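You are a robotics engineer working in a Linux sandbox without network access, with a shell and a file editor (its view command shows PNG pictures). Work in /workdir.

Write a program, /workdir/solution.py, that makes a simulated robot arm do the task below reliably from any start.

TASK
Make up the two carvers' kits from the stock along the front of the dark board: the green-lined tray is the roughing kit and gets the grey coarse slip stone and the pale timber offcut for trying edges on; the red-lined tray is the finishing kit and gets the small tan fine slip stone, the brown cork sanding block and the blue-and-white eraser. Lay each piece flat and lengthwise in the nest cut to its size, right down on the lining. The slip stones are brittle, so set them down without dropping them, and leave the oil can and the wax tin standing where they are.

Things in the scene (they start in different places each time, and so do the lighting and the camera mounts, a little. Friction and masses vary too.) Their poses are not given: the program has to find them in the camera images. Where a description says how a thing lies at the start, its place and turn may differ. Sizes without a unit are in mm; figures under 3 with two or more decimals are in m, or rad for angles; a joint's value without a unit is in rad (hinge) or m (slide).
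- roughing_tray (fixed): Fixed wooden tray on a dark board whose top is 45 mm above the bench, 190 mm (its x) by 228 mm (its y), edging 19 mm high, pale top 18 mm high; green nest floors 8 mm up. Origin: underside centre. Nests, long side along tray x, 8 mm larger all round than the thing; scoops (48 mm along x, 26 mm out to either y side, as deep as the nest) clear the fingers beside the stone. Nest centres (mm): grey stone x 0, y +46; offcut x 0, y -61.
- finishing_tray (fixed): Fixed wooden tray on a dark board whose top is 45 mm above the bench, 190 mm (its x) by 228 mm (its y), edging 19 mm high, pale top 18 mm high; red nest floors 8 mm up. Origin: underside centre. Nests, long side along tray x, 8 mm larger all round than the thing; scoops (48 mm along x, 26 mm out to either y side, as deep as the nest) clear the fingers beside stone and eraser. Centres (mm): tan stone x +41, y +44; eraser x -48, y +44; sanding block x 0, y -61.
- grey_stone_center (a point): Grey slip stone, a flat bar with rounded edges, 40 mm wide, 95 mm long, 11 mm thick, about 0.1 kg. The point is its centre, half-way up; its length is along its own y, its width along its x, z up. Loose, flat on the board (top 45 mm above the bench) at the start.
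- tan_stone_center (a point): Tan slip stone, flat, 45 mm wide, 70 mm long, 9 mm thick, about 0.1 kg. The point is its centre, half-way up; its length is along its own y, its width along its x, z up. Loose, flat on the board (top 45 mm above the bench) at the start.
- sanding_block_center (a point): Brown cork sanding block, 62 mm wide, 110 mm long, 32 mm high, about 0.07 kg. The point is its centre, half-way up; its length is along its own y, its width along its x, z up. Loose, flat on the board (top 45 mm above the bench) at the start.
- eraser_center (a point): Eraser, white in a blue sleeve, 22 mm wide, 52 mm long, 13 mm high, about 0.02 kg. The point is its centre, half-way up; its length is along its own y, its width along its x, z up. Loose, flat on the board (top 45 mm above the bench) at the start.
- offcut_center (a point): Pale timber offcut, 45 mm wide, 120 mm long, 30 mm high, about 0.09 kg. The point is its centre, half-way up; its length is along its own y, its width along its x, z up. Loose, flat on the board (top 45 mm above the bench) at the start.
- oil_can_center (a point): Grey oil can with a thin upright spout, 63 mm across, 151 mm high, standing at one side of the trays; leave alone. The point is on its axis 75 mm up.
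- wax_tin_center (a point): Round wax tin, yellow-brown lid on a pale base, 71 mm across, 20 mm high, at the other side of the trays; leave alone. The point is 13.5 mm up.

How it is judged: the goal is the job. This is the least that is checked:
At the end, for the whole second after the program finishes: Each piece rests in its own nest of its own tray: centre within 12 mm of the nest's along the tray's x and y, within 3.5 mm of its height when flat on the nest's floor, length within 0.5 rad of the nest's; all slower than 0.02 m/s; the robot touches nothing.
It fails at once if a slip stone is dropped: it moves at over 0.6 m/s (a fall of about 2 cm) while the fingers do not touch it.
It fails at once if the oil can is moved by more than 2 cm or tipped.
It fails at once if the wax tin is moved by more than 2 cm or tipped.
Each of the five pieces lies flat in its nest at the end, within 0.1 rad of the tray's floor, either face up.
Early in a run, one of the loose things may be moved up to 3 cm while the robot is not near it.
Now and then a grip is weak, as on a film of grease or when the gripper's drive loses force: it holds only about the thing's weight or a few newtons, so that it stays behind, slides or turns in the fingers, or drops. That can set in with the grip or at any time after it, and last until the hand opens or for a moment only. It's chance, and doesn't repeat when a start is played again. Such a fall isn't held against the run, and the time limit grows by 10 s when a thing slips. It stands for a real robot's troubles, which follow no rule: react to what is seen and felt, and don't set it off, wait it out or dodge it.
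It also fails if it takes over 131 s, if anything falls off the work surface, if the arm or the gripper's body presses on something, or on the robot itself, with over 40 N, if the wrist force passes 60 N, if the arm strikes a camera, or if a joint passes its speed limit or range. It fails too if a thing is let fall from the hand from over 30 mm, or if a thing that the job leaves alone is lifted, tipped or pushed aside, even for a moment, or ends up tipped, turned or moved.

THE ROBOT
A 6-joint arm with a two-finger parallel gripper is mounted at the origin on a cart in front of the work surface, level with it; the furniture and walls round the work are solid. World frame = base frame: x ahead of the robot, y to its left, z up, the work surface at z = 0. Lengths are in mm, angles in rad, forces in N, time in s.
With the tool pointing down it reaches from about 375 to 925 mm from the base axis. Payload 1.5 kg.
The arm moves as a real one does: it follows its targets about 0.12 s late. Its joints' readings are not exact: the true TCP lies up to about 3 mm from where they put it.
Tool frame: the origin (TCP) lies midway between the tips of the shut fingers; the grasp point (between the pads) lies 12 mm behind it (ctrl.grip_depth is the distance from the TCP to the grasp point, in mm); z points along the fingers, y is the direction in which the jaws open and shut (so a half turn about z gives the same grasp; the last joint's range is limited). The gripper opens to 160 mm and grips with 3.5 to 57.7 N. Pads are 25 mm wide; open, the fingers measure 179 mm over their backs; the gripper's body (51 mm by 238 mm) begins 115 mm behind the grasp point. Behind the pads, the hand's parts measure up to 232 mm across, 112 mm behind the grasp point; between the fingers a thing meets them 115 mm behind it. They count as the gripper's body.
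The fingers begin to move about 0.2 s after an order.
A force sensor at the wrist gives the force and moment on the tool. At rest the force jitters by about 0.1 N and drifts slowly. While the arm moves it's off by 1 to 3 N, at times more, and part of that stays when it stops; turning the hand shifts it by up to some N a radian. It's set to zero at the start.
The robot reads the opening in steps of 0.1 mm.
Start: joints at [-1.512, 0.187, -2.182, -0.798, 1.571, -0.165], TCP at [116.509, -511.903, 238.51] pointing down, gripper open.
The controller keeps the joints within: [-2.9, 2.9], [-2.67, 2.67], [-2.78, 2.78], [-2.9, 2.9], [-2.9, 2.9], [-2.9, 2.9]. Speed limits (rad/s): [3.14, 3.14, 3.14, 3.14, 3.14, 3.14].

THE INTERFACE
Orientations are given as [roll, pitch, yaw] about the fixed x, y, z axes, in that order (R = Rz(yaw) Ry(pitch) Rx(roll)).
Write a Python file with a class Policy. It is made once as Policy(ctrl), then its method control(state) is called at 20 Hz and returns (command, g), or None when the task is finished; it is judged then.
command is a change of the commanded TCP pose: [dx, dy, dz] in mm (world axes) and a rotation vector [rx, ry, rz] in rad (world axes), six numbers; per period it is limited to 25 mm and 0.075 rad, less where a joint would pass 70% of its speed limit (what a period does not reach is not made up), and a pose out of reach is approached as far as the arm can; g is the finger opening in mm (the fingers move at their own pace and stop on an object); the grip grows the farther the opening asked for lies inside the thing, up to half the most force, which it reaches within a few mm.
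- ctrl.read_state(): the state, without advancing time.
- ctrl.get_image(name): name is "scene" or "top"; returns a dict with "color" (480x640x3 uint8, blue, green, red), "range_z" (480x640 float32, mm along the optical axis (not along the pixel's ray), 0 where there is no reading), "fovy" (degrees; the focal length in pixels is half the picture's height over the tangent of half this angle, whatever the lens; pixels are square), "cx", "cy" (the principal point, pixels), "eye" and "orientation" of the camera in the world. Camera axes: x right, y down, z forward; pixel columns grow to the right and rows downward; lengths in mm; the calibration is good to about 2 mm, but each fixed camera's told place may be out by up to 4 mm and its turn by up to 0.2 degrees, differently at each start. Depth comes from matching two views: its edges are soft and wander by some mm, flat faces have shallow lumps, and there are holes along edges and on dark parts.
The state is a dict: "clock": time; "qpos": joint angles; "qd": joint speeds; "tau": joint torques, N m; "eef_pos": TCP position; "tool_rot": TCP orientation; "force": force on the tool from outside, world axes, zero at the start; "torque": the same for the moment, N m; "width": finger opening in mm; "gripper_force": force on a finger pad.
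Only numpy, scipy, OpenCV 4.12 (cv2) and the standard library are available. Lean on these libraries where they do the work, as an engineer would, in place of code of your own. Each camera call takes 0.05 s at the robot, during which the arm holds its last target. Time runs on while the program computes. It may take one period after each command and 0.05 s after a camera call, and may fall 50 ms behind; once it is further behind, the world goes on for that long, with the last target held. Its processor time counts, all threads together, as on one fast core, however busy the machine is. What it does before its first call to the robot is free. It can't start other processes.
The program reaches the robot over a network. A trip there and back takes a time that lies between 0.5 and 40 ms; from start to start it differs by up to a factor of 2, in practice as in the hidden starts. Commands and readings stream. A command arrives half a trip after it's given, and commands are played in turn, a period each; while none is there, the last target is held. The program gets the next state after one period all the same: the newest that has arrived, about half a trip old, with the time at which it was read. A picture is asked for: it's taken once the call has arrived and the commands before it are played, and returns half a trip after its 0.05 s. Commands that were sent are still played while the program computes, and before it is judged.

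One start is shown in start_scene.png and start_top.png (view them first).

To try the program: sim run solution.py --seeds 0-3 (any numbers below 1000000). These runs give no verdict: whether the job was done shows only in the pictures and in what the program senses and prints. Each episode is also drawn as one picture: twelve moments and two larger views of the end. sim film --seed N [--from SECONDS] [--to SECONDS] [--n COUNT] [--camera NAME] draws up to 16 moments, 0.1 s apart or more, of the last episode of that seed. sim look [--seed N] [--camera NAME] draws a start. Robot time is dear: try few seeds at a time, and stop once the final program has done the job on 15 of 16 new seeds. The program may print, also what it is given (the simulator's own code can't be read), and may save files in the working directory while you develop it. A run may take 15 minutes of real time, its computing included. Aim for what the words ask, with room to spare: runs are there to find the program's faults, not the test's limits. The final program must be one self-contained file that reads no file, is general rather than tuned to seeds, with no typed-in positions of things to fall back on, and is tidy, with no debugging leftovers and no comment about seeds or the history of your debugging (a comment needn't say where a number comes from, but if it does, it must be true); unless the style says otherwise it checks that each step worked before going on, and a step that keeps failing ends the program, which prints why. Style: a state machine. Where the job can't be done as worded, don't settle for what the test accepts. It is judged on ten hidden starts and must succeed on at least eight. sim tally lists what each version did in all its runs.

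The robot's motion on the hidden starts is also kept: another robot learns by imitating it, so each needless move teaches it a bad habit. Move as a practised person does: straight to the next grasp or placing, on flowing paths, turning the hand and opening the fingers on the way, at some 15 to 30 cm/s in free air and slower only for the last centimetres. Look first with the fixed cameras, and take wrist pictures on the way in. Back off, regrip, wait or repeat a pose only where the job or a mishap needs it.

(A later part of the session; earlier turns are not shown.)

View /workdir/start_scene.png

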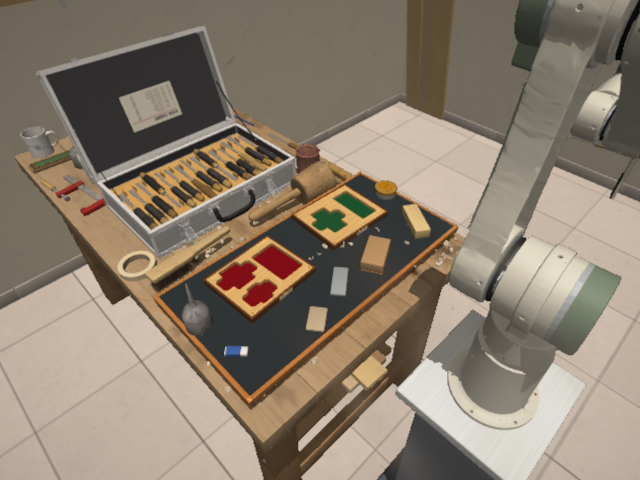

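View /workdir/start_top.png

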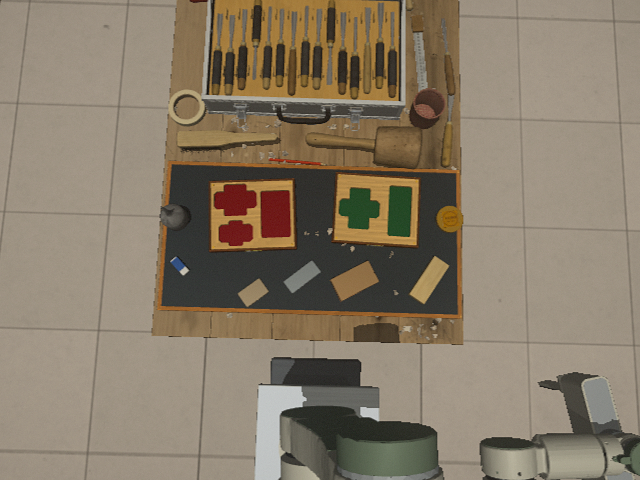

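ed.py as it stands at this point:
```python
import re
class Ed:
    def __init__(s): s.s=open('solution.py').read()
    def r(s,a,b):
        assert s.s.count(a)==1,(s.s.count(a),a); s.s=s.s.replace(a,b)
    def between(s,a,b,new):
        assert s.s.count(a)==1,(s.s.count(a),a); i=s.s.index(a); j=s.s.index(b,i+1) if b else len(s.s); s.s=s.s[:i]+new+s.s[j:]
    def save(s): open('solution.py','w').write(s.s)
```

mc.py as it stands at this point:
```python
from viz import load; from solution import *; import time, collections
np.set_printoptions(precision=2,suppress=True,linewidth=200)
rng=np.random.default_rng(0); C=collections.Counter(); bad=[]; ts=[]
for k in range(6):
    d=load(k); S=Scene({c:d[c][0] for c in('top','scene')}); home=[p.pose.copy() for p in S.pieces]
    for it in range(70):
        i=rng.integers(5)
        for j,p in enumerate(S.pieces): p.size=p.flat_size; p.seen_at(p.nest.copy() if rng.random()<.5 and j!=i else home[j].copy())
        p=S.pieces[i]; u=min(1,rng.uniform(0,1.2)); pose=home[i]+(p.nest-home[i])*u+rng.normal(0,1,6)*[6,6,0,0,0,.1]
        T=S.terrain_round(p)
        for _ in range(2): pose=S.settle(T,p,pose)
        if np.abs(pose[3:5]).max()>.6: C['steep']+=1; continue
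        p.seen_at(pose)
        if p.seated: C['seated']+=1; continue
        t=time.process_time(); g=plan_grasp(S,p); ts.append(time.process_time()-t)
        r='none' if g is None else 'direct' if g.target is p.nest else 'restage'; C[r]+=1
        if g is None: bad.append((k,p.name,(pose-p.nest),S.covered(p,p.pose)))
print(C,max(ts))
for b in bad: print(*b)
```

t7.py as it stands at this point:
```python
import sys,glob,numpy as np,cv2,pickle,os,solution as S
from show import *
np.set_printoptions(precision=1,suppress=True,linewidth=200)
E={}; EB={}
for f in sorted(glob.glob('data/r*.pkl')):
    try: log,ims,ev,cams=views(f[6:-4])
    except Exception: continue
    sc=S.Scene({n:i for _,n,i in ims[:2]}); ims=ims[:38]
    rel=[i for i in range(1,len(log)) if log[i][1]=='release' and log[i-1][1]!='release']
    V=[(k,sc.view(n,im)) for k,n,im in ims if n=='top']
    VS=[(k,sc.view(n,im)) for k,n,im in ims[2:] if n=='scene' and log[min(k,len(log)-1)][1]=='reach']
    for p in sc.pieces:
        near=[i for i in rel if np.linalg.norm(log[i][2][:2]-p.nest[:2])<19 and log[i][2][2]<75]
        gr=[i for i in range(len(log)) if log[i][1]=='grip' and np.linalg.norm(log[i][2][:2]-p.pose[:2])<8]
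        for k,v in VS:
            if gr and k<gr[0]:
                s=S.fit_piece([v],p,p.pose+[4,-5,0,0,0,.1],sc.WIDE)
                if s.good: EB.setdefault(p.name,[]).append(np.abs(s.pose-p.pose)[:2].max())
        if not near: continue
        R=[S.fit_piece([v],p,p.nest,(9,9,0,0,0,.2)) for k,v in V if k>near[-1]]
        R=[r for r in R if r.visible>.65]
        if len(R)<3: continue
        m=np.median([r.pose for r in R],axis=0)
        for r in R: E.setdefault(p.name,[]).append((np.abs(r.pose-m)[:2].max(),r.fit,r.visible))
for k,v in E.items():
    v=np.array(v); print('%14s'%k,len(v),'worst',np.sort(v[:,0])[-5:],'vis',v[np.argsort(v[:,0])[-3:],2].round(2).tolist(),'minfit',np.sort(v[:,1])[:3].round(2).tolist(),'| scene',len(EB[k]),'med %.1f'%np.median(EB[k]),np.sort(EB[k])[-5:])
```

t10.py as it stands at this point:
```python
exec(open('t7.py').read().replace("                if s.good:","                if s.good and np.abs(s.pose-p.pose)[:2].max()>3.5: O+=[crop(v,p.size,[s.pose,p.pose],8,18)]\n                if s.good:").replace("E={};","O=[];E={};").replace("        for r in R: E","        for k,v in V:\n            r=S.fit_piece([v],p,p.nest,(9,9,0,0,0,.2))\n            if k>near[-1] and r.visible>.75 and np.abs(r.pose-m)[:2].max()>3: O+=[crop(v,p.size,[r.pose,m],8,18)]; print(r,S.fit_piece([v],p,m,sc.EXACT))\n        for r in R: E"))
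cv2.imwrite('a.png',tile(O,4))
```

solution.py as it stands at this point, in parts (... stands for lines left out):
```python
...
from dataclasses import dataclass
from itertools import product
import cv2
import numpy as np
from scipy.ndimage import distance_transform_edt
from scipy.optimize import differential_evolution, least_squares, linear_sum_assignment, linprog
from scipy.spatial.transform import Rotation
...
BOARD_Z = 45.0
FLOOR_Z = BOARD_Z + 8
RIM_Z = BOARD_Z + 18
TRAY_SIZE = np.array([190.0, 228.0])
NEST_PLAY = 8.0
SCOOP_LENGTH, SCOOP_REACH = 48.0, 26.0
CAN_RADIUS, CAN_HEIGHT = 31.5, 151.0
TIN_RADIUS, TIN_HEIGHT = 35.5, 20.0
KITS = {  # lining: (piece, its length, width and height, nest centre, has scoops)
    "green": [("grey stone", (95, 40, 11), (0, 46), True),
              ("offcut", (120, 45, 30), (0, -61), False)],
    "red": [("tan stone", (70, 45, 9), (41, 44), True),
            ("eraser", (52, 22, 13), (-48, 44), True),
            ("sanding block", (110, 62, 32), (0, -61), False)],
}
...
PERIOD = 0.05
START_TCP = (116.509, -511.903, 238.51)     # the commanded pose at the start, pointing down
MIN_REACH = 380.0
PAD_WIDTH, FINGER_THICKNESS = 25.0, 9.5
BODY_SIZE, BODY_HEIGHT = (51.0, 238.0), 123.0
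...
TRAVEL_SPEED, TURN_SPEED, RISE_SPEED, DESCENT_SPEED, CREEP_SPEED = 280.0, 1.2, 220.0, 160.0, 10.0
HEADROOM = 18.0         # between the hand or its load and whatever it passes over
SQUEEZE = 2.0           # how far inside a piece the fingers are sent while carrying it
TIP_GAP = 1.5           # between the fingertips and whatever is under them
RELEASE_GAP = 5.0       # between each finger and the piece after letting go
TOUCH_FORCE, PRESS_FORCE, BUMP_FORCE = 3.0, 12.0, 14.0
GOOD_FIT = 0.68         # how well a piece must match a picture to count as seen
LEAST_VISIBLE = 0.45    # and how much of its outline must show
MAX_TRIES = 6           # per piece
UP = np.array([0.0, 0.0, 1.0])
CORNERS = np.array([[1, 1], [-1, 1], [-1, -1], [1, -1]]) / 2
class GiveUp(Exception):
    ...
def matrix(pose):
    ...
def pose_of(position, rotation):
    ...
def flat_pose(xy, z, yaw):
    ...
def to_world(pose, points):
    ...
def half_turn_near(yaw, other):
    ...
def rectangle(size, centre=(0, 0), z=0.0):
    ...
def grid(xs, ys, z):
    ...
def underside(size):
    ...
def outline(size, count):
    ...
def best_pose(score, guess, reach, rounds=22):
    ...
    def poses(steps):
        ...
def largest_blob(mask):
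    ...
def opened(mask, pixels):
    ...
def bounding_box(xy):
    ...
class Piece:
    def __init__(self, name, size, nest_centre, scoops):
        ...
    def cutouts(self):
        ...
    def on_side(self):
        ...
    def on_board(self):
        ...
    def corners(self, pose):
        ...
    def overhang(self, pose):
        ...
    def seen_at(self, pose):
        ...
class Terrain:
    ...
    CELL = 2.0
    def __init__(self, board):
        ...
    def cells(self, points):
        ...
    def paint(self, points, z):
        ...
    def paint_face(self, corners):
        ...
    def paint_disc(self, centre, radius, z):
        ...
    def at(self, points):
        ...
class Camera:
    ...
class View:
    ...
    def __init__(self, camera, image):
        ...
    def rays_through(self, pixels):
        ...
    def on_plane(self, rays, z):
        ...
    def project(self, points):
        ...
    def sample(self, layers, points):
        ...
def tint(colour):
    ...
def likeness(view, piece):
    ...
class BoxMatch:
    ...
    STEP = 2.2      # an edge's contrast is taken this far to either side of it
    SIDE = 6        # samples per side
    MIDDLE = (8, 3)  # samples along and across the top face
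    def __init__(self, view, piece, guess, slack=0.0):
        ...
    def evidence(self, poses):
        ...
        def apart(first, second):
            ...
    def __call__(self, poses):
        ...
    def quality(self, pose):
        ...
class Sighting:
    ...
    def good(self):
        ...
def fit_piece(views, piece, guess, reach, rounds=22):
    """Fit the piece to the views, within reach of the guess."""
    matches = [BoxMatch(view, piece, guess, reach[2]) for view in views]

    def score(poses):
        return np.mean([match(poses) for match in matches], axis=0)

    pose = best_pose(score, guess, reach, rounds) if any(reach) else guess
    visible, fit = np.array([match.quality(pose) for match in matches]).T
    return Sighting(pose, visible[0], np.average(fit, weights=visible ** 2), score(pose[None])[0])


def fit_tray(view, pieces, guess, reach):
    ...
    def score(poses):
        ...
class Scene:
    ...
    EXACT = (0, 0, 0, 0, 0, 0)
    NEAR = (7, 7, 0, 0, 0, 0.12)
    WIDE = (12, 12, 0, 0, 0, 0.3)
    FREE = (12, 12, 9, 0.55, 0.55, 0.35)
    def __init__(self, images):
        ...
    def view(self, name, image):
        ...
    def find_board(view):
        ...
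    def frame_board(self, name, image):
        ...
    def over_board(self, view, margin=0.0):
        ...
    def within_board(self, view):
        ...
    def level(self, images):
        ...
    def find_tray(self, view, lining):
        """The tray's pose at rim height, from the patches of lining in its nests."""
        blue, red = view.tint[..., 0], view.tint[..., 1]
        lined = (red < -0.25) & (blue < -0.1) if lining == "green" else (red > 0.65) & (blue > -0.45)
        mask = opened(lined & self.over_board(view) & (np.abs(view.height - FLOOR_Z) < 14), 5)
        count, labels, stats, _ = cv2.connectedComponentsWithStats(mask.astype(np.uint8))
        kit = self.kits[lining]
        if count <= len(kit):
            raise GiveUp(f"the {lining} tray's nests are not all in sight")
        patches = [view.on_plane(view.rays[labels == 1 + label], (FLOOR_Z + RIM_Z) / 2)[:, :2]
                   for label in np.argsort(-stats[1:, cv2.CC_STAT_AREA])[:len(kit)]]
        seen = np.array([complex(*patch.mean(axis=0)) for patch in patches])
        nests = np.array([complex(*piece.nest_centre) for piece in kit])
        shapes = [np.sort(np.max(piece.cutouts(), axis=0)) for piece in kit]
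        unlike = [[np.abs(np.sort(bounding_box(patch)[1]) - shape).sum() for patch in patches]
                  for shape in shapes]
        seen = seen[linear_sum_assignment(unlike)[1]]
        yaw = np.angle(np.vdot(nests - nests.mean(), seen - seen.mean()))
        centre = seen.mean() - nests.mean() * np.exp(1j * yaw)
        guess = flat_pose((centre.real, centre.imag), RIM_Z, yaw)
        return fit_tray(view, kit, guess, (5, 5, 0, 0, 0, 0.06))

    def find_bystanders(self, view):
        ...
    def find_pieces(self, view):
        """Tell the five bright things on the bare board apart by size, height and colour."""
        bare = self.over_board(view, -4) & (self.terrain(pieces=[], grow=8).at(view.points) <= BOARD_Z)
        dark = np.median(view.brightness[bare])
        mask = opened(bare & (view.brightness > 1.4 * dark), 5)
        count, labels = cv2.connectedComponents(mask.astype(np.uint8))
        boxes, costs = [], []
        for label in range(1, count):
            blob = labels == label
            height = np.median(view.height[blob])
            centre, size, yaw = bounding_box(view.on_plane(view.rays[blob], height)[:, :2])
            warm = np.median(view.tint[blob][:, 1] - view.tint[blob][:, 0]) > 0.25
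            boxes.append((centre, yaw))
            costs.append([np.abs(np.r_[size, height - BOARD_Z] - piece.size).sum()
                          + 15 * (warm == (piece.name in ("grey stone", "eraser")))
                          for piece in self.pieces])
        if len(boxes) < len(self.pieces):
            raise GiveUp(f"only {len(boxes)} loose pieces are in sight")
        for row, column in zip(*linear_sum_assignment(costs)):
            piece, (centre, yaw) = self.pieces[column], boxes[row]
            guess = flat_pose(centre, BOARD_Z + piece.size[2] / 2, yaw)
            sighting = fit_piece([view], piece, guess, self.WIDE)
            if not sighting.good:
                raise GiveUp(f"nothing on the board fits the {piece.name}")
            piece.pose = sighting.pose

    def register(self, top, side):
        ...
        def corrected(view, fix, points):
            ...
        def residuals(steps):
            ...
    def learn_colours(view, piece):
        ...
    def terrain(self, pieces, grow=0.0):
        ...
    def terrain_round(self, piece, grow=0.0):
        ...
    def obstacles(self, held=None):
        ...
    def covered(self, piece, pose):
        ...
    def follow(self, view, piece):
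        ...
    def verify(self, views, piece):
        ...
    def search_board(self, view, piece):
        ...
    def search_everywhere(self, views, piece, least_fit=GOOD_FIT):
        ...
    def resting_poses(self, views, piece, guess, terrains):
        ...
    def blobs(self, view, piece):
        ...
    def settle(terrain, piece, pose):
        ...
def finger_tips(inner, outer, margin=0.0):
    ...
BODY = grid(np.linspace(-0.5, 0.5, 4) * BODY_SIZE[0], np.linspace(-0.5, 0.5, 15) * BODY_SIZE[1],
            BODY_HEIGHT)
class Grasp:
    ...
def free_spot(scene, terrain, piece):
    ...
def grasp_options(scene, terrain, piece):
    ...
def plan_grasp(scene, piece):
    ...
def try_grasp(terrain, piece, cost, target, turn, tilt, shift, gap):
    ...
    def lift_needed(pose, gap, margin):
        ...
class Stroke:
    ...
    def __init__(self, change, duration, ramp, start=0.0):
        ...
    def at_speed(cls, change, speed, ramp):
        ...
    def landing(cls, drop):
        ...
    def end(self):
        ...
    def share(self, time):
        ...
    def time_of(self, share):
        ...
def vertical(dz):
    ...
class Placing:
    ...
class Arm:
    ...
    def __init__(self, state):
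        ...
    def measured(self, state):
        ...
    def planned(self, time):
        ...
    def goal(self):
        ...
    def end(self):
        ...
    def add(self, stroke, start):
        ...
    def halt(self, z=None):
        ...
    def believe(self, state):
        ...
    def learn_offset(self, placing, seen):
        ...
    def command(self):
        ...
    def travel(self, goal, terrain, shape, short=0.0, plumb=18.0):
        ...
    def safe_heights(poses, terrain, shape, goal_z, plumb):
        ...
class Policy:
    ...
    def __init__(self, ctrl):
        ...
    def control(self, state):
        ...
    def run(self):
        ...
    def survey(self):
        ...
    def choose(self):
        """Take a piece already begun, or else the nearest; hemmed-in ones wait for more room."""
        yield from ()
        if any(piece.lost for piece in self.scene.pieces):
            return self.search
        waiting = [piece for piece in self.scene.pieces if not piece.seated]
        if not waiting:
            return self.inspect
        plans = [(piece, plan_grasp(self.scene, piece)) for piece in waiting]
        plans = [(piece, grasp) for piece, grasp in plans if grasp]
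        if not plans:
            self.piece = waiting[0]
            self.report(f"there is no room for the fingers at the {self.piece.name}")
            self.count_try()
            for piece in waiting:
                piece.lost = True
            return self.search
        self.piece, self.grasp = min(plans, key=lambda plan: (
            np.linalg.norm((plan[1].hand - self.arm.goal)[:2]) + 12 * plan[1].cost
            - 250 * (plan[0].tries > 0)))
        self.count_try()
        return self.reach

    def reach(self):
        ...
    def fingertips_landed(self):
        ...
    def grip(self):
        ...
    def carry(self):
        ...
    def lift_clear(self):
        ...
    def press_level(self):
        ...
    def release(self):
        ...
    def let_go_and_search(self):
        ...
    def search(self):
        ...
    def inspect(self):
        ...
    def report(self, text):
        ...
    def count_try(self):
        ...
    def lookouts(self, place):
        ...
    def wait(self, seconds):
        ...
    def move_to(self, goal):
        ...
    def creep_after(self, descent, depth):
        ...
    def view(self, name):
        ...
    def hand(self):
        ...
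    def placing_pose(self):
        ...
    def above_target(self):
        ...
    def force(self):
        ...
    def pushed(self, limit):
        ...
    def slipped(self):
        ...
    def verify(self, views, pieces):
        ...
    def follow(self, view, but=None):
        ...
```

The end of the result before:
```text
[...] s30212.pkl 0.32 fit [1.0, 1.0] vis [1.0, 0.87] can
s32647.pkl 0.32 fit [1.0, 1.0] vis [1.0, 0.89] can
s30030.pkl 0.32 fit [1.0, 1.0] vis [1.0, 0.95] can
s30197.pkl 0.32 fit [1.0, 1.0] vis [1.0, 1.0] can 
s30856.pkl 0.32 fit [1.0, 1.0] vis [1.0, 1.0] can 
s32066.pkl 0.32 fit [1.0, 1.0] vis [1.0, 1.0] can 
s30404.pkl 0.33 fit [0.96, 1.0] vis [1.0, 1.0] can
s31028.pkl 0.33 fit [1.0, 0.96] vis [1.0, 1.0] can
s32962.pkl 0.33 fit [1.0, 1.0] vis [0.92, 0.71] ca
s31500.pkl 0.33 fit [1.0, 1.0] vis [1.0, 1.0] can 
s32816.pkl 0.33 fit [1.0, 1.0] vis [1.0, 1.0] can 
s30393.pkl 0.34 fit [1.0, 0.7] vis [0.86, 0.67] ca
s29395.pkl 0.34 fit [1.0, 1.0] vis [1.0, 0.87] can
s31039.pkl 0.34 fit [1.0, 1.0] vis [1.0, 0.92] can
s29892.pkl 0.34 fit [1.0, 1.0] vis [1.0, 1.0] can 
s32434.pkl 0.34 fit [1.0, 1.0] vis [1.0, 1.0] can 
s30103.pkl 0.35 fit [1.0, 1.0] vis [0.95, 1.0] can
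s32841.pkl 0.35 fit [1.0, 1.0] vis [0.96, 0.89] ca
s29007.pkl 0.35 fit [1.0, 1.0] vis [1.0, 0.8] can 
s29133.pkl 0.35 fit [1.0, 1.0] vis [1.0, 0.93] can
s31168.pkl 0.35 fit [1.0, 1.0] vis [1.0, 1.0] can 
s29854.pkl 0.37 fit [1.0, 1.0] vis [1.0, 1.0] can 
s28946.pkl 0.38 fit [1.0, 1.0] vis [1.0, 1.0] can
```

```bash
cd /workdir; cat > t11.py <<'E'
exec(open('t7.py').read().replace("        for r in R: E","""        for k,v in V:
            r=S.fit_piece([v],p,p.nest,(9,9,0,0,0,.2))
            if k>near[-1] and r.visible>.75 and r.fit<.86:
                ev_=S.BoxMatch(v,p,p.nest).evidence(r.pose[None]); print(f,p.name,'%.2f'%r.fit,(np.maximum(ev_[0][0],ev_[1][0])*10).astype(int)[0],ev_[2][0][:,-24:].mean(),ev_[3][0].mean())
        for r in R: E"""))
E
python3 t11.py | head -20; sed -n '1,/^# -* motion/p' solution.py
```

```text
data/r29787.pkl eraser 0.71 [ 1  0  1  1  1  1  1  8  9 10 10 10 10 10 10 10 10  9 10 10 10  8  8  4] 0.9926452 0.8946001499586775
data/r29787.pkl eraser 0.71 [ 1  1  1  1  0  1  2  8  9 10 10 10  9 10 10 10 10  9 10 10 10  8  8  5] 0.99212265 0.8286793190599976
data/r29787.pkl eraser 0.71 [ 1  1  1  1  1  1  2  8  9 10 10 10  9 10 10 10 10  9 10 10 10  8  8  5] 0.9929338 0.8336402331754905
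data/r29787.pkl eraser 0.71 [ 1  0  0  1  1  0  1  8  9 10 10 10  9 10 10 10 10  9 10 10 10  8  8  5] 0.9919724 0.91246155190588
data/r31142.pkl eraser 0.84 [ 9  9  9  8  8  7  9  8  8  9  9  7  8  9 10 10  9  8  9 10  9  8  9  8] 0.98765606 0.712316239337535
    grey stone 30 worst [0.1 0.2 0.3 0.3 0.5] vis [1.0, 1.0, 0.83] minfit [1.0, 1.0, 1.0] | scene 29 med 1.3 [1.9 2.  2.1 2.6 3.8]
        offcut 30 worst [0.1 0.2 0.3 0.4 0.5] vis [1.0, 1.0, 1.0] minfit [1.0, 1.0, 1.0] | scene 49 med 0.5 [1.  1.  1.1 1.4 1.6]
        eraser 40 worst [0.2 0.2 0.3 0.3 0.4] vis [1.0, 1.0, 1.0] minfit [0.71, 0.71, 0.71] | scene 41 med 0.5 [1.2 1.4 1.9 2.  7. ]
 sanding block 30 worst [0.1 0.2 0.2 0.2 0.4] vis [1.0, 1.0, 1.0] minfit [0.96, 0.96, 0.96] | scene 33 med 0.8 [1.8 1.8 1.8 1.8 1.9]
     tan stone 26 worst [0.1 0.1 0.1 0.2 0.3] vis [1.0, 1.0, 0.75] minfit [1.0, 1.0, 1.0] | scene 55 med 0.8 [1.9 1.9 2.  2.3 2.6]
"""Make up the two carvers' kits: lay five loose pieces in the nests of two trays.

Lengths are in mm, angles in rad. A pose is [x, y, z, roll, pitch, yaw]. A piece's frame has x
along its length and z up; the hand's has y across the jaws and z back up the fingers.
"""
from dataclasses import dataclass
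from itertools import product

import cv2
import numpy as np
from scipy.ndimage import distance_transform_edt
from scipy.optimize import differential_evolution, least_squares, linear_sum_assignment, linprog
from scipy.spatial.transform import Rotation

cv2.setNumThreads(1)

# The scene, from the task's description.
BOARD_Z = 45.0
FLOOR_Z = BOARD_Z + 8
RIM_Z = BOARD_Z + 18
TRAY_SIZE = np.array([190.0, 228.0])
NEST_PLAY = 8.0
SCOOP_LENGTH, SCOOP_REACH = 48.0, 26.0
CAN_RADIUS, CAN_HEIGHT = 31.5, 151.0
TIN_RADIUS, TIN_HEIGHT = 35.5, 20.0
KITS = {  # lining: (piece, its length, width and height, nest centre, has scoops)
    "green": [("grey stone", (95, 40, 11), (0, 46), True),
              ("offcut", (120, 45, 30), (0, -61), False)],
    "red": [("tan stone", (70, 45, 9), (41, 44), True),
            ("eraser", (52, 22, 13), (-48, 44), True),
            ("sanding block", (110, 62, 32), (0, -61), False)],
}

# The robot, from the task's description.
PERIOD = 0.05
START_TCP = (116.509, -511.903, 238.51)     # the commanded pose at the start, pointing down
MIN_REACH = 380.0
PAD_WIDTH, FINGER_THICKNESS = 25.0, 9.5
BODY_SIZE, BODY_HEIGHT = (51.0, 238.0), 123.0

# How the job is done.
TRAVEL_SPEED, TURN_SPEED, RISE_SPEED, DESCENT_SPEED, CREEP_SPEED = 280.0, 1.2, 220.0, 160.0, 10.0
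HEADROOM = 18.0         # between the hand or its load and whatever it passes over
SQUEEZE = 2.0           # how far inside a piece the fingers are sent while carrying it
TIP_GAP = 1.5           # between the fingertips and whatever is under them
RELEASE_GAP = 5.0       # between each finger and the piece after letting go
TOUCH_FORCE, PRESS_FORCE, BUMP_FORCE = 3.0, 12.0, 14.0
GOOD_FIT = 0.68         # how well a piece must match a picture to count as seen
LEAST_VISIBLE = 0.45    # and how much of its outline must show
MAX_TRIES = 6           # per piece

UP = np.array([0.0, 0.0, 1.0])
CORNERS = np.array([[1, 1], [-1, 1], [-1, -1], [1, -1]]) / 2


class GiveUp(Exception):
    """A step has failed for good; the message says why."""


# ---------------------------------------------------------------- geometry

def matrix(pose):
    return Rotation.from_euler("xyz", np.asarray(pose)[..., 3:]).as_matrix()


def pose_of(position, rotation):
    return np.r_[position, Rotation.from_matrix(rotation).as_euler("xyz")]


def flat_pose(xy, z, yaw):
    return np.array([xy[0], xy[1], z, 0.0, 0.0, yaw])


def to_world(pose, points):
    """Points (k, 3) given in one pose's frame or in those of n poses: (k, 3) or (n, k, 3)."""
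    return points @ np.swapaxes(matrix(pose), -1, -2) + pose[..., None, :3]


def half_turn_near(yaw, other):
    """The yaw, give or take half turns, that is closest to the other."""
    return other + (yaw - other + np.pi / 2) % np.pi - np.pi / 2


def rectangle(size, centre=(0, 0), z=0.0):
    return np.c_[CORNERS * size[:2] + centre, np.full(4, z)]


def grid(xs, ys, z):
    return np.array(list(product(xs, ys, [z])), float)


def underside(size):
    """Points all over a box's bottom face, just inside its edges."""
    return grid(np.linspace(-1, 1, 15) * (size[0] / 2 - 2),
                np.linspace(-1, 1, 9) * (size[1] / 2 - 2), -size[2] / 2)


def outline(size, count):
    """Points along the four sides of a rectangle, clear of its corners, and outward normals."""
    normals = np.repeat([[1, 0, 0], [0, 1, 0], [-1, 0, 0], [0, -1, 0]], count, axis=0)
    along = np.cross(UP, normals) * np.tile(np.linspace(-0.8, 0.8, count), 4)[:, None]
    return (normals + along) * [size[0] / 2, size[1] / 2, 0], normals


def best_pose(score, guess, reach, rounds=22):
    """The best-scoring pose within reach of the guess; score takes many poses at once."""
    free = np.flatnonzero(reach)

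    def poses(steps):
        result = np.tile(guess, (steps.shape[1], 1))
        result[:, free] += steps.T * np.asarray(reach)[free]
        return result

    found = differential_evolution(
        lambda steps: -score(poses(steps)), [(-1, 1)] * len(free), x0=np.zeros(len(free)),
        strategy="randtobest1bin", popsize=18 if len(free) < 4 else 12, maxiter=rounds, mutation=(0.4, 0.9), recombination=0.8, tol=0.002,
        vectorized=True, updating="deferred", polish=False, rng=0)
    return poses(found.x[:, None])[0]


def largest_blob(mask):
    count, labels, stats, _ = cv2.connectedComponentsWithStats(mask.astype(np.uint8))
    if count < 2:
        return np.zeros(mask.shape, bool)
    return labels == 1 + np.argmax(stats[1:, cv2.CC_STAT_AREA])


def opened(mask, pixels):
    kernel = cv2.getStructuringElement(cv2.MORPH_ELLIPSE, (pixels, pixels))
    return cv2.morphologyEx(mask.astype(np.uint8), cv2.MORPH_OPEN, kernel) > 0


def bounding_box(xy):
    """Centre, (length, width) and yaw of the least rectangle round the points."""
    centre, size, degrees = cv2.minAreaRect(xy.astype(np.float32))
    yaw = np.radians(degrees) + (np.pi / 2 if size[1] > size[0] else 0)
    return np.array(centre), np.sort(size)[::-1], half_turn_near(yaw, 0)


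# ---------------------------------------------------------------- what is on the board

class Piece:
    def __init__(self, name, size, nest_centre, scoops):
        self.name = name
        self.flat_size = np.array(size, float)
        self.size = self.flat_size      # as it lies: width and height swap when on its side
        self.nest_centre = nest_centre
        self.scoops = scoops
        self.pose = None
        self.nest = None                # its pose when seated
        self.colours = {}               # per camera: the colours of its top face
        self.seated = False             # it was felt or seen to be down in its nest
        self.confirmed = False          # it was seen there
        self.lost = False               # it is not where it was last seen
        self.placing = None             # how the hand laid it down, until it has been seen there
        self.tries = 0
        self.misses = 0                 # grips in a row that did not close on it

    def cutouts(self):
        """Sizes of the rectangles that make up its nest."""
        nest = self.flat_size[:2] + 2 * NEST_PLAY
        scoop = np.array([SCOOP_LENGTH, nest[1] + 2 * SCOOP_REACH])
        return [nest, scoop] if self.scoops else [nest]

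    @property
    def on_side(self):
        return self.size[2] > self.size[1]

    @property
    def on_board(self):
        """It lies flat on the bare board."""
        return abs(self.pose[2] - self.flat_size[2] / 2 - BOARD_Z) < 0.5

    def corners(self, pose):
        half = self.size[2] / 2
        return to_world(pose, np.r_[rectangle(self.size, z=half), rectangle(self.size, z=-half)])

    def overhang(self, pose):
        """How far it reaches beyond its nest's walls in this pose; negative if inside."""
        local = (self.corners(pose) - self.nest[:3]) @ matrix(self.nest)
        return (np.abs(local[:, :2]) - self.cutouts()[0] / 2).max()

    def seen_at(self, pose):
        """Note a pose, taking the end for its front that needs least turning to the nest."""
        if np.cos(pose[5] - self.nest[5]) < 0:
            pose = np.r_[pose[:3], -pose[3:5], half_turn_near(pose[5], self.nest[5])]
        self.pose, self.lost = pose, False
        self.seated = self.confirmed = bool(
            not self.on_side and self.overhang(pose) < 1.0 and abs(pose[2] - self.nest[2]) < 2.5
            and np.abs(pose[3:5]).max() < 0.05)


class Terrain:
    """A height map of the board and of what stands on it."""
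    CELL = 2.0

    def __init__(self, board):
        self.origin = board.min(axis=0) - 150
        self.z = np.zeros(tuple(self.cells(board.max(axis=0) + 150))[::-1], np.float32)
        self.paint(board, BOARD_Z)

    def cells(self, points):
        return np.rint((points[..., :2] - self.origin) / self.CELL).astype(np.int32)

    def paint(self, points, z):
        cv2.fillConvexPoly(self.z, cv2.convexHull(self.cells(points)), float(z))

    def paint_face(self, corners):
        """Raise the map to a flat face, which may slope."""
        cells = self.cells(corners).clip(0, np.array(self.z.shape[::-1]) - 1)
        low, high = cells.min(axis=0), cells.max(axis=0) + 1
        patch = self.z[low[1]:high[1], low[0]:high[0]]
        inside = cv2.fillConvexPoly(np.zeros(patch.shape, np.uint8), cells - low, 1)
        plane = np.linalg.lstsq(np.c_[cells - low, np.ones(4)], corners[:, 2], rcond=None)[0]
        rows, columns = np.indices(patch.shape)
        patch[:] = np.maximum(patch, inside * (plane[0] * columns + plane[1] * rows + plane[2]))

    def paint_disc(self, centre, radius, z):
        cv2.circle(self.z, self.cells(centre).tolist(), int(radius / self.CELL), float(z), -1)

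    def at(self, points):
        cells = self.cells(points)
        return self.z[cells[..., 1].clip(0, self.z.shape[0] - 1),
                      cells[..., 0].clip(0, self.z.shape[1] - 1)]


# ---------------------------------------------------------------- pictures

@dataclass
class Camera:
    """What has been learnt about a fixed camera."""
    name: str
    fix: np.ndarray                     # shift and turn that correct its told pose
    depth_gain: float = 1.0
    window: tuple = (0, 0, 640, 480)    # the part of the picture that shows the board


class View:
    """One picture, cut to the board, with its pixels placed in the world."""

    def __init__(self, camera, image):
        left, top, width, height = camera.window
        cut = np.s_[top:top + height, left:left + width]
        self.name = camera.name
        self.focal = image["color"].shape[0] / 2 / np.tan(np.radians(image["fovy"]) / 2)
        self.centre = np.array([image["cx"] - left, image["cy"] - top])
        self.eye = image["eye"] + camera.fix[:3]
        self.axes = (Rotation.from_rotvec(camera.fix[3:])
                     * Rotation.from_euler("xyz", image["orientation"])).as_matrix()
        self.colour = image["color"][cut].astype(np.float32)
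        self.brightness = cv2.max(cv2.max(self.colour[..., 0], self.colour[..., 1]),
                                  self.colour[..., 2])
        self.tint = tint(cv2.GaussianBlur(self.colour, (3, 3), 0.6))
        columns, rows = np.meshgrid(np.arange(width), np.arange(height))
        self.rays = self.rays_through(np.dstack([columns, rows])).astype(np.float32)
        depth = image["range_z"][cut] * np.float32(camera.depth_gain)
        weight = cv2.blur((depth > 0).astype(np.float32), (3, 3))
        depth = cv2.blur(depth, (3, 3)) / np.maximum(weight, 1e-3)    # a hole lands at the eye
        self.points = self.eye.astype(np.float32) + self.rays * depth[..., None]
        self.height = np.ascontiguousarray(self.points[..., 2])

    def rays_through(self, pixels):
        return (pixels - self.centre) @ (self.axes[:, :2].T / self.focal) + self.axes[:, 2]

    def on_plane(self, rays, z):
        return self.eye + rays * ((z - self.eye[2]) / rays[..., 2])[..., None]

    def project(self, points):
        local = (points - self.eye) @ self.axes
        return (local[..., :2] * (self.focal / local[..., 2:]) + self.centre).astype(np.float32)

    def sample(self, layers, points):
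        """The layers' values where the world points (n, k, 3) appear."""
        return cv2.remap(layers, self.project(points), None, cv2.INTER_LINEAR,
                         borderMode=cv2.BORDER_REPLICATE)


def tint(colour):
    """Blue and red against green, on a log scale: nearly the same in light and in shadow."""
    log = np.log(colour + np.float32(6))
    return log[..., ::2] - log[..., 1:2]


def likeness(view, piece):
    """Per pixel, from 0 to 1: how like the piece's colours it is, be it lit or in shadow."""
    if view.name not in piece.colours:
        return np.ones_like(view.height)
    result = np.zeros_like(view.height)
    for colours in piece.colours.values():      # one camera's may be washed out by the light
        for colour, own in zip(colours, piece.colours[view.name]):
            blue, red = tint(colour)
            off = ((view.tint[..., 0] - blue) ** 2 + (view.tint[..., 1] - red) ** 2) / 0.16 ** 2
            result = np.maximum(result, (view.brightness > 0.28 * own.max()) / (1 + off * off))
    return result


class BoxMatch:
    """Scores poses of a piece against one view, by its edges, colour and height."""
    STEP = 2.2      # an edge's contrast is taken this far to either side of it
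    SIDE = 6        # samples per side
    MIDDLE = (8, 3)  # samples along and across the top face

    def __init__(self, view, piece, guess, slack=0.0):
        self.view = view
        length, width, height = piece.size
        self.thin = height < 25
        rim, normals = outline(piece.size, self.SIDE)
        top = rim + UP * height / 2
        facing = normals @ ((view.eye - guess[:3]) @ matrix(guess)) > 0
        low = top - np.outer(facing, UP) * height       # the foot of each side that shows
        step, inset = normals * self.STEP, normals * (3.2 if self.thin else 9)
        middle = grid(np.linspace(-1, 1, self.MIDDLE[0]) * (length / 2 - 12),
                      np.linspace(-1, 1, self.MIDDLE[1]) * max(width / 2 - 12, 1), height / 2)
        self.model = np.r_[top - step, top + step, low - step, low + step, top - inset, middle]
        self.low_weight = np.where(facing, 0.35, 0.0)
        self.dimmest = 0.45 * np.max(piece.colours.get(view.name, 200))
        ceiling = piece.corners(guess)[:, 2].max() + 14 + slack
< truncated lines 328-569 >
...     in_top, in_side = (np.concatenate(points) for points in zip(*pairs))

        def corrected(view, fix, points):
            rays = Rotation.from_rotvec(fix[3:]).apply(points - view.eye)
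            eye = view.eye + fix[:3]
            return (eye + rays * ((points[:, 2] - eye[2]) / rays[:, 2])[:, None])[:, :2]

        spread = np.tile([2.0, 2.0, 2.0, 0.0017, 0.0017, 0.0017], 2)

        def residuals(steps):
            fix = steps * spread
            apart = corrected(top, fix[:6], in_top) - corrected(side, fix[6:], in_side)
            return np.r_[apart.ravel() / 0.8, steps]

        fix = least_squares(residuals, np.zeros(12), loss="soft_l1", f_scale=2).x * spread
        self.cameras[top.name].fix, self.cameras[side.name].fix = fix[:6], fix[6:]
        for pose in [*self.trays.values(), *(piece.pose for piece in self.pieces)]:
            pose[:2] = corrected(top, fix[:6], pose[None, :3])[0]
            pose[5] += fix[5]

    @staticmethod
    def learn_colours(view, piece):
        """Note the range of colours on the piece's top, from coolest to warmest."""
        length, width, height = piece.size
        face = to_world(piece.pose[None], grid(np.linspace(-1, 1, 12) * (length / 2 - 5),
                                               np.linspace(-1, 1, 3) * (width / 2 - 7), height / 2))
        in_sight = view.sample(view.height, face)[0] < face[0, :, 2] + 9
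        if in_sight.mean() < 0.6 and piece.colours:
            piece.colours[view.name] = piece.colours["top"]
            return
        samples = view.sample(view.colour, face)[0]
        if piece.colours:
            samples = samples[in_sight]
        coolest, _, warmest = np.array_split(samples[np.argsort(samples[:, 2] / (samples[:, 0] + 1))], 3)
        piece.colours[view.name] = np.linspace(np.median(coolest, axis=0), np.median(warmest, axis=0), 3)

    def terrain(self, pieces, grow=0.0):
        """The height map with the given pieces on it, outlines grown by some mm."""
        terrain = Terrain(self.board)
        for lining, tray in self.trays.items():
            terrain.paint(to_world(tray, rectangle(TRAY_SIZE + 2 * grow)), RIM_Z + 0.5)
            for piece in self.kits[lining]:
                for size in piece.cutouts():
                    terrain.paint(to_world(tray, rectangle(size - 2 * grow, piece.nest_centre)),
                                  FLOOR_Z)
        for piece in pieces:
            terrain.paint_face(to_world(piece.pose,
                                        rectangle(piece.size + 2 * grow, z=piece.size[2] / 2)))
        terrain.paint_disc(self.tin, TIN_RADIUS + 8 + grow, BOARD_Z + TIN_HEIGHT + 10)
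        terrain.paint_disc(self.can, CAN_RADIUS + 10 + grow, BOARD_Z + 0.7 * CAN_HEIGHT)
        terrain.paint_disc(self.can, 18 + grow, BOARD_Z + CAN_HEIGHT + 8)
        return terrain

    def terrain_round(self, piece, grow=0.0):
        others = [other for other in self.pieces if other is not piece and not other.lost]
        return self.terrain(others, grow)

    def obstacles(self, held=None):
        """The terrain to steer by: a little too large, and high wherever a lost piece may be."""
        terrain = self.terrain_round(held, grow=2)
        for piece in self.pieces:
            if piece.lost:
                terrain.paint_face(rectangle(piece.size[[0, 0]] + 60, piece.pose[:2], BOARD_Z + 55))
        return terrain

    def covered(self, piece, pose):
        """Does another piece lie on it, or in its way, if it is in this pose?"""
        others = [other for other in self.pieces
                  if other is not piece and not other.lost and other.pose[2] > pose[2] - 12]
        points = to_world(pose, underside(piece.size - [4, 4, 0]))
        for other in others:
            local = (points - other.pose[:3]) @ matrix(other.pose)
            under = np.all(np.abs(local[:, :2]) < other.size[:2] / 2, axis=1)
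            if under.any() and (pose is not piece.pose or local[under, 2].mean() < -other.size[2] / 2):
                return True
        return False

    def follow(self, view, piece):
        """Check a piece that waits on the board, and tell whether it has been moved."""
        there = fit_piece([view], piece, piece.pose, self.EXACT)
        if there.visible <= LEAST_VISIBLE:
            return False
        if there.fit < 0.9 or view.name == "top":
            near = fit_piece([view], piece, piece.pose, self.WIDE)
            shift = np.abs(piece.corners(near.pose) - piece.corners(piece.pose)).max()
            if not there.good or (shift > 5 and near.score > there.score + 0.1):
                piece.lost = not self.search_board(view, piece)
                return True
            if view.name == "top" and min(near.visible, near.fit) > 0.9:
                piece.seen_at(near.pose)
        return False

    def verify(self, views, piece):
        """If its nest is in clear sight, see whether the piece is in it, and if not, where it is."""
        if self.covered(piece, piece.pose):
            return
        seen = fit_piece(views[:1], piece, piece.nest, (9, 9, 0, 0, 0, 0.2))
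        if seen.visible < 0.75:
            return
        if seen.good and piece.overhang(seen.pose) < 0.5:
            piece.seen_at(seen.pose)
        elif not self.search_everywhere(views, piece):
            piece.confirmed = False

    def search_board(self, view, piece):
        """Look for the piece lying flat on the bare board, where it shows even in shadow."""
        terrain, piece.size = self.terrain_round(piece), piece.flat_size
        found = [fit_piece([view], piece, flat_pose(centre, BOARD_Z + piece.size[2] / 2, yaw), self.WIDE)
                 for centre, _, yaw in self.blobs(view, piece)]
        found = [seen for seen in found if seen.good and seen.fit > 0.8
                 and terrain.at(to_world(seen.pose, underside(piece.size))).max() <= BOARD_Z]
        if found:
            piece.seen_at(max(found, key=lambda seen: seen.score).pose)
        return bool(found)

    def search_everywhere(self, views, piece, least_fit=GOOD_FIT):
        """Look for the piece resting on anything: flat, tilted or on its side."""
        terrains = [self.terrain_round(piece, grow) for grow in (0, -3, 3)]
        places = [(piece.pose[:2], piece.pose[2] + piece.size[2] / 2, piece.pose[5])]
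        for view in views:
            places += [blob for blob in self.blobs(view, piece)
                       if all(np.linalg.norm(blob[0] - other[0]) > 8 for other in places[1:])]
        sizes = [piece.flat_size]
        if piece.flat_size[2] > piece.flat_size[1] / 2:
            sizes.append(piece.flat_size[[0, 2, 1]])
        found = []
        for (centre, top, yaw), piece.size in product(places, sizes):
            guess = flat_pose(centre, top - piece.size[2] / 2, yaw)
            rough = fit_piece(views[:1], piece, guess, self.EXACT)
            if rough.visible > 0.6 and rough.fit > 0.25:
                found += [(seen.score - penalty, seen, piece.size)
                          for seen, penalty in self.resting_poses(views, piece, guess, terrains)
                          if seen.fit > least_fit and seen.visible > 0.7]
        piece.size = piece.flat_size
        if found:
            _, best, piece.size = max(found, key=lambda entry: entry[0])
            piece.seen_at(best.pose)
        return bool(found)

    def resting_poses(self, views, piece, guess, terrains):
        """Fits of the ways the piece could lie near the guess, each with a penalty for oddness.

        Pictures tell a tilt poorly, so it is taken from what the piece rests on. The terrains'
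        outlines differ by a few mm, since an edge may or may not just catch it.
        """
        free = fit_piece(views, piece, guess, self.FREE, rounds=45)
        fits, rests = [(free, 0.15)], []
        for terrain in terrains:
            rest = self.settle(terrain, piece, free.pose)
            if all(np.abs(piece.corners(rest) - piece.corners(other)).max() > 2 for other in rests):
                rests.append(rest)
                fits.append((fit_piece(views, piece, rest, self.NEAR), 0.0))
        for seen, penalty in fits:
            points = to_world(seen.pose, underside(piece.size))
            sunk = (terrains[0].at(points) - points[:, 2]).max()
            if sunk > -8:
                yield seen, penalty + 0.015 * max(0, abs(sunk) - 1)

    def blobs(self, view, piece):
        """Centre, top height and yaw of the largest unexplained things of the piece's colour."""
        above = view.height - self.terrain_round(piece, grow=3).at(view.points)
        tall = cv2.dilate((view.height > BOARD_Z + 85).astype(np.uint8), np.ones((5, 5))) > 0
        mask = opened(self.within_board(view) & ~tall & (above > 3.5)
                      & (likeness(view, piece) > 0.4), 3)
        mask = cv2.morphologyEx(mask.astype(np.uint8), cv2.MORPH_CLOSE, np.ones((3, 3)))
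        _, labels, stats, _ = cv2.connectedComponentsWithStats(mask)
        areas = stats[1:, cv2.CC_STAT_AREA]
        for label in np.argsort(-areas)[:4]:
            if areas[label] > piece.size[0] * piece.size[1] / 35:
                blob = labels == 1 + label
                blob &= view.height > np.percentile(view.height[blob], 70) - 12
                top = np.median(view.height[blob])
                centre, _, yaw = bounding_box(view.on_plane(view.rays[blob], top)[:, :2])
                yield centre, top, yaw

    @staticmethod
    def settle(terrain, piece, pose):
        """The height and tilt at which the piece would rest on the terrain in this place."""
        points = to_world(pose, underside(piece.size))
        plane = np.c_[np.ones(len(points)), points[:, :2] - points[:, :2].mean(axis=0)]
        z, *slope = linprog([1, 0, 0], A_ub=-plane, b_ub=-terrain.at(points),
                            bounds=[(0, None), (-0.8, 0.8), (-0.8, 0.8)]).x
        normal = np.r_[-np.array(slope), 1] / np.hypot(1, np.hypot(*slope))
        along = np.array([np.cos(pose[5]), np.sin(pose[5]), 0])
        along[2] = along[:2] @ slope
        along /= np.linalg.norm(along)
        return pose_of(np.r_[pose[:2], z + piece.size[2] / 2 * normal[2]],
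                       np.c_[along, np.cross(normal, along), normal])


# ---------------------------------------------------------------- grasps

def finger_tips(inner, outer, margin=0.0):
    """Points that cover the fingertips for all openings from inner to outer, in the hand's frame."""
    ys = np.linspace(inner / 2, outer / 2 + FINGER_THICKNESS + margin, 5)
    return grid(np.linspace(-1, 1, 5) * (PAD_WIDTH / 2 + margin), np.r_[-ys, ys], 0)


BODY = grid(np.linspace(-0.5, 0.5, 4) * BODY_SIZE[0], np.linspace(-0.5, 0.5, 15) * BODY_SIZE[1],
            BODY_HEIGHT)


@dataclass
class Grasp:
    hand: np.ndarray        # the hand's pose at the piece
    target: np.ndarray      # where the piece is to go: its nest, or a spot to regrip it on
    width: float
    opening: float
    touch: bool             # the fingertips go right down to what the piece lies on
    cost: float


def free_spot(scene, terrain, piece):
    """The nearest place on the bare board with room to lay the piece down and grip it again."""
    room = distance_transform_edt(terrain.z == BOARD_Z) * terrain.CELL
    xy = terrain.origin + terrain.CELL * np.dstack(np.indices(room.shape)[::-1])
    room[np.linalg.norm(xy, axis=-1) < MIN_REACH + 20] = 0
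    for bystander in (scene.can, scene.tin):
        room[np.linalg.norm(xy - bystander, axis=-1) < BODY_SIZE[1] / 2 + 50] = 0
    roomy = xy[room >= min(room.max(), piece.size[0] / 2 + 25)]
    return roomy[np.argmin(np.linalg.norm(roomy - piece.pose[:2], axis=1))]


def grasp_options(scene, terrain, piece):
    """Lists of (cost, target, turn, tilt), the better list first."""
    tilts = (0, 0.15, -0.15, 0.3, -0.3)
    across = piece.misses not in (2, 3)         # after two misses, try it by its ends
    if across and not piece.on_side and not scene.covered(piece, piece.nest):
        yield [(40 * abs(tilt), piece.nest, 0.0, tilt) for tilt in tilts]
    spot = flat_pose(free_spot(scene, terrain, piece), BOARD_Z + piece.flat_size[2] / 2, piece.pose[5])
    endwise = half_turn_near(piece.pose[5] + np.pi / 2, piece.nest[5]) - piece.pose[5]
    if piece.on_side:                           # hold it by its ends and roll it flat
        yield [(100, spot + [0, 0, 0, 2 * tilt * np.sign(endwise), 0, 0], endwise, tilt)
               for tilt in (np.pi / 4, -np.pi / 4)]
    elif not piece.on_board or not scene.covered(piece, piece.nest):
        yield [(100 + 40 * abs(tilt) + 50 * (turn == 0 and not across), spot, turn, tilt)
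               for turn, tilt in product((0.0, endwise), tilts)]


def plan_grasp(scene, piece):
    """The plainest grasp that leaves the hand clear both at the piece and at its target."""
    if scene.covered(piece, piece.pose):
        return None
    terrain = scene.terrain_round(piece)
    for options in grasp_options(scene, terrain, piece):
        best = None
        trials = [(cost + 0.6 * abs(shift) + 2 * (13 - gap), *option, shift, gap)
                  for (cost, *option), shift, gap
                  in product(options, (0, 6, -6, 14, -14, 24, -24), (13, 9, 6, 3.5))]
        for trial in sorted(trials, key=lambda trial: trial[0]):
            if best and best.cost <= trial[0]:
                break
            grasp = try_grasp(terrain, piece, *trial)
            if grasp and (not best or grasp.cost < best.cost):
                best = grasp
        if best:
            return best
    return None


def try_grasp(terrain, piece, cost, target, turn, tilt, shift, gap):
    """The grasp turned and tilted from the piece's axes and shifted along the pads, if it fits."""
    length, width = piece.size[:2] if turn == 0 else piece.size[1::-1]
    height = piece.size[2]
    if abs(shift) > length / 2 - 10:
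        return None
    bite = min(height - TIP_GAP, np.inf if piece.on_side else 14)
    axes = matrix(flat_pose((0, 0), 0, turn) + [0, 0, 0, 0, tilt, 0])
    back = (height / 2 - bite + PAD_WIDTH / 2 * abs(np.sin(tilt))) / np.cos(tilt)
    position = shift * np.array([np.cos(turn), np.sin(turn), 0]) + back * axes[:, 2]

    def lift_needed(pose, gap, margin):
        tips = finger_tips(width + 5, width + 2 * gap, margin) @ axes.T
        points = to_world(pose, np.r_[tips, BODY @ axes.T] + position)
        return (terrain.at(points) + TIP_GAP - points[:, 2]).max() / (matrix(pose) @ axes)[2, 2]

    at_piece = lift_needed(piece.pose, gap, min(0.5 * gap, 5))
    lift = max(0, at_piece, lift_needed(target, RELEASE_GAP, 3))
    if bite - lift * np.cos(tilt) < (4 if height < 20 else 7):
        return None
    hand = pose_of(to_world(piece.pose, (position + lift * axes[:, 2])[None])[0],
                   matrix(piece.pose) @ axes)
    return Grasp(hand, target, width, width + 2 * gap, lift - at_piece < 1.5, cost + 4 * lift)


# ---------------------------------------------------------------- motion
```

```bash
cd /workdir; python3 - <<'E'
from ed import Ed
e=Ed()
e.r("MIN_REACH = 380.0\n","")
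e.r("TRAVEL_SPEED, TURN_SPEED, RISE_SPEED, DESCENT_SPEED, CREEP_SPEED = 280.0, 1.2, 220.0, 160.0, 10.0\n",
"TRAVEL_SPEED, RISE_SPEED, DESCENT_SPEED, CREEP_SPEED = 280.0, 220.0, 160.0, 10.0\nTURN_SPEED = 1.2\nMIN_REACH = 380.0       # the hand keeps this far from the base's axis\n")
e.r('''popsize=18 if len(free) < 4 else 12, maxiter=rounds, mutation=(0.4, 0.9), recombination=0.8, tol=0.002,
        vectorized=True, updating="deferred", polish=False, rng=0)''','''popsize=18 if len(free) < 4 else 12, maxiter=rounds,
        mutation=(0.4, 0.9), recombination=0.8, tol=0.002,
        vectorized=True, updating="deferred", polish=False, rng=0)''')
e.r('''    STEP = 2.2      # an edge's contrast is taken this far to either side of it
    SIDE = 6        # samples per side
    MIDDLE = (8, 3)  # samples''','''    STEP = 2.2          # an edge's contrast is taken this far to either side of it
    SIDE = 6            # samples per side
    MIDDLE = (8, 3)     # samples''')
e.between("    def covered(self","    def follow(self, view, piece)",'''    def depths_under_others(self, piece, pose):
        """For each other piece that overlaps it in this pose: how far below that one it lies."""
        points = to_world(pose, underside(piece.size - [4, 4, 0]))
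        for other in self.pieces:
            if other is not piece and not other.lost:
                local = (points - other.pose[:3]) @ matrix(other.pose)
                overlap = np.all(np.abs(local[:, :2]) < other.size[:2] / 2, axis=1)
                if overlap.any():
                    yield -other.size[2] / 2 - local[overlap, 2].mean()

    def covered(self, piece):
        return any(depth > 0 for depth in self.depths_under_others(piece, piece.pose))

    def nest_blocked(self, piece):
        return bool(list(self.depths_under_others(piece, piece.nest)))

''')
e.s=e.s.replace("covered(piece, piece.pose)","covered(piece)").replace("covered(piece, piece.nest)","nest_blocked(piece)")
e.r('''        coolest, _, warmest = np.array_split(samples[np.argsort(samples[:, 2] / (samples[:, 0] + 1))], 3)
        piece.colours[view.name] = np.linspace(np.median(coolest, axis=0), np.median(warmest, axis=0), 3)
''','''        by_warmth = samples[np.argsort(samples[:, 2] / (samples[:, 0] + 1))]
        coolest, _, warmest = (np.median(part, axis=0) for part in np.array_split(by_warmth, 3))
        piece.colours[view.name] = np.linspace(coolest, warmest, 3)
''')
e.r('''        found = [fit_piece([view], piece, flat_pose(centre, BOARD_Z + piece.size[2] / 2, yaw), self.WIDE)
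''','''        z = BOARD_Z + piece.size[2] / 2
        found = [fit_piece([view], piece, flat_pose(centre, z, yaw), self.WIDE)
''')
e.r('''    spot = flat_pose(free_spot(scene, terrain, piece), BOARD_Z + piece.flat_size[2] / 2, piece.pose[5])
''','''    spot = flat_pose(free_spot(scene, terrain, piece), BOARD_Z + piece.flat_size[2] / 2,
                     piece.pose[5])
''')
e.r('''    return Sighting(pose, visible[0], np.average(fit, weights=visible ** 2), score(pose[None])[0])''','''    return Sighting(pose, visible[0], np.average(fit, weights=visible ** 2), score(pose[None])[0])''')
e.r('''        bare = self.over_board(view, -4) & (self.terrain(pieces=[], grow=8).at(view.points) <= BOARD_Z)
''','''        bare = self.over_board(view, -4) & (self.terrain([], grow=8).at(view.points) <= BOARD_Z)
''')
e.r('''        lined = (red < -0.25) & (blue < -0.1) if lining == "green" else (red > 0.65) & (blue > -0.45)
''','''        lined = {"green": (red < -0.25) & (blue < -0.1),
                 "red": (red > 0.65) & (blue > -0.45)}[lining]
''')
e.r('''        yield from ()
''','''        yield from ()       # a state is a generator even if it takes no time
''')
e.save()
E
awk 'length>101{print FILENAME": "FNR": "length}' solution.py; python3 mc.py; rm -f pics/*; sim run solution.py --seeds 200-203
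```

```text
solution.py: 360: 102
solution.py: 361: 102
seed 200: ran (32.39 s, 0.92 s of it while the program computed)
  peaks (forces smoothed over 0.04 s; joint_speed as a share of its limit): {'wrist_N': 22.82, 'joint_speed': 0.53}
  printed:
    2.0 s: the tan stone has been moved
    11.4 s: the sanding block touched 8 mm early
    17.3 s: the grey stone touched 7 mm early
    30.7 s: both kits are made up
seed 201: ran (31.85 s, 0.37 s of it while the program computed)
  peaks (forces smoothed over 0.04 s; joint_speed as a share of its limit): {'wrist_N': 16.96, 'joint_speed': 0.44}
  printed:
    30.4 s: both kits are made up
seed 202: ran (31.76 s, 0.4 s of it while the program computed)
  peaks (forces smoothed over 0.04 s; joint_speed as a share of its limit): {'wrist_N': 14.39, 'joint_speed': 0.49}
  printed:
    3.0 s: the sanding block has been moved
    30.3 s: both kits are made up
seed 203: ran (30.89 s, 0.35 s of it while the program computed)
  peaks (forces smoothed over 0.04 s; joint_speed as a share of its limit): {'wrist_N': 22.17, 'joint_speed': 0.53}
  printed:
    2.1 s: the grey stone has been moved
    29.5 s: both kits are made up
seed 200 drawn, picture: /workdir/pics/film_58_200.png
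seed 201 drawn, picture: /workdir/pics/film_58_201.png
seed 202 drawn, picture: /workdir/pics/film_58_202.png
seed 203 drawn, picture: /workdir/pics/film_58_203.png
4 run
Traceback (most recent call last):
  File "/workdir/mc.py", line 17, in <module>
    if g is None: bad.append((k,p.name,(pose-p.nest),S.covered(p,p.pose)))
                                                     ~~~~~~~~~^^^^^^^^^^
TypeError: Scene.covered() takes 2 positional arguments but 3 were given
```

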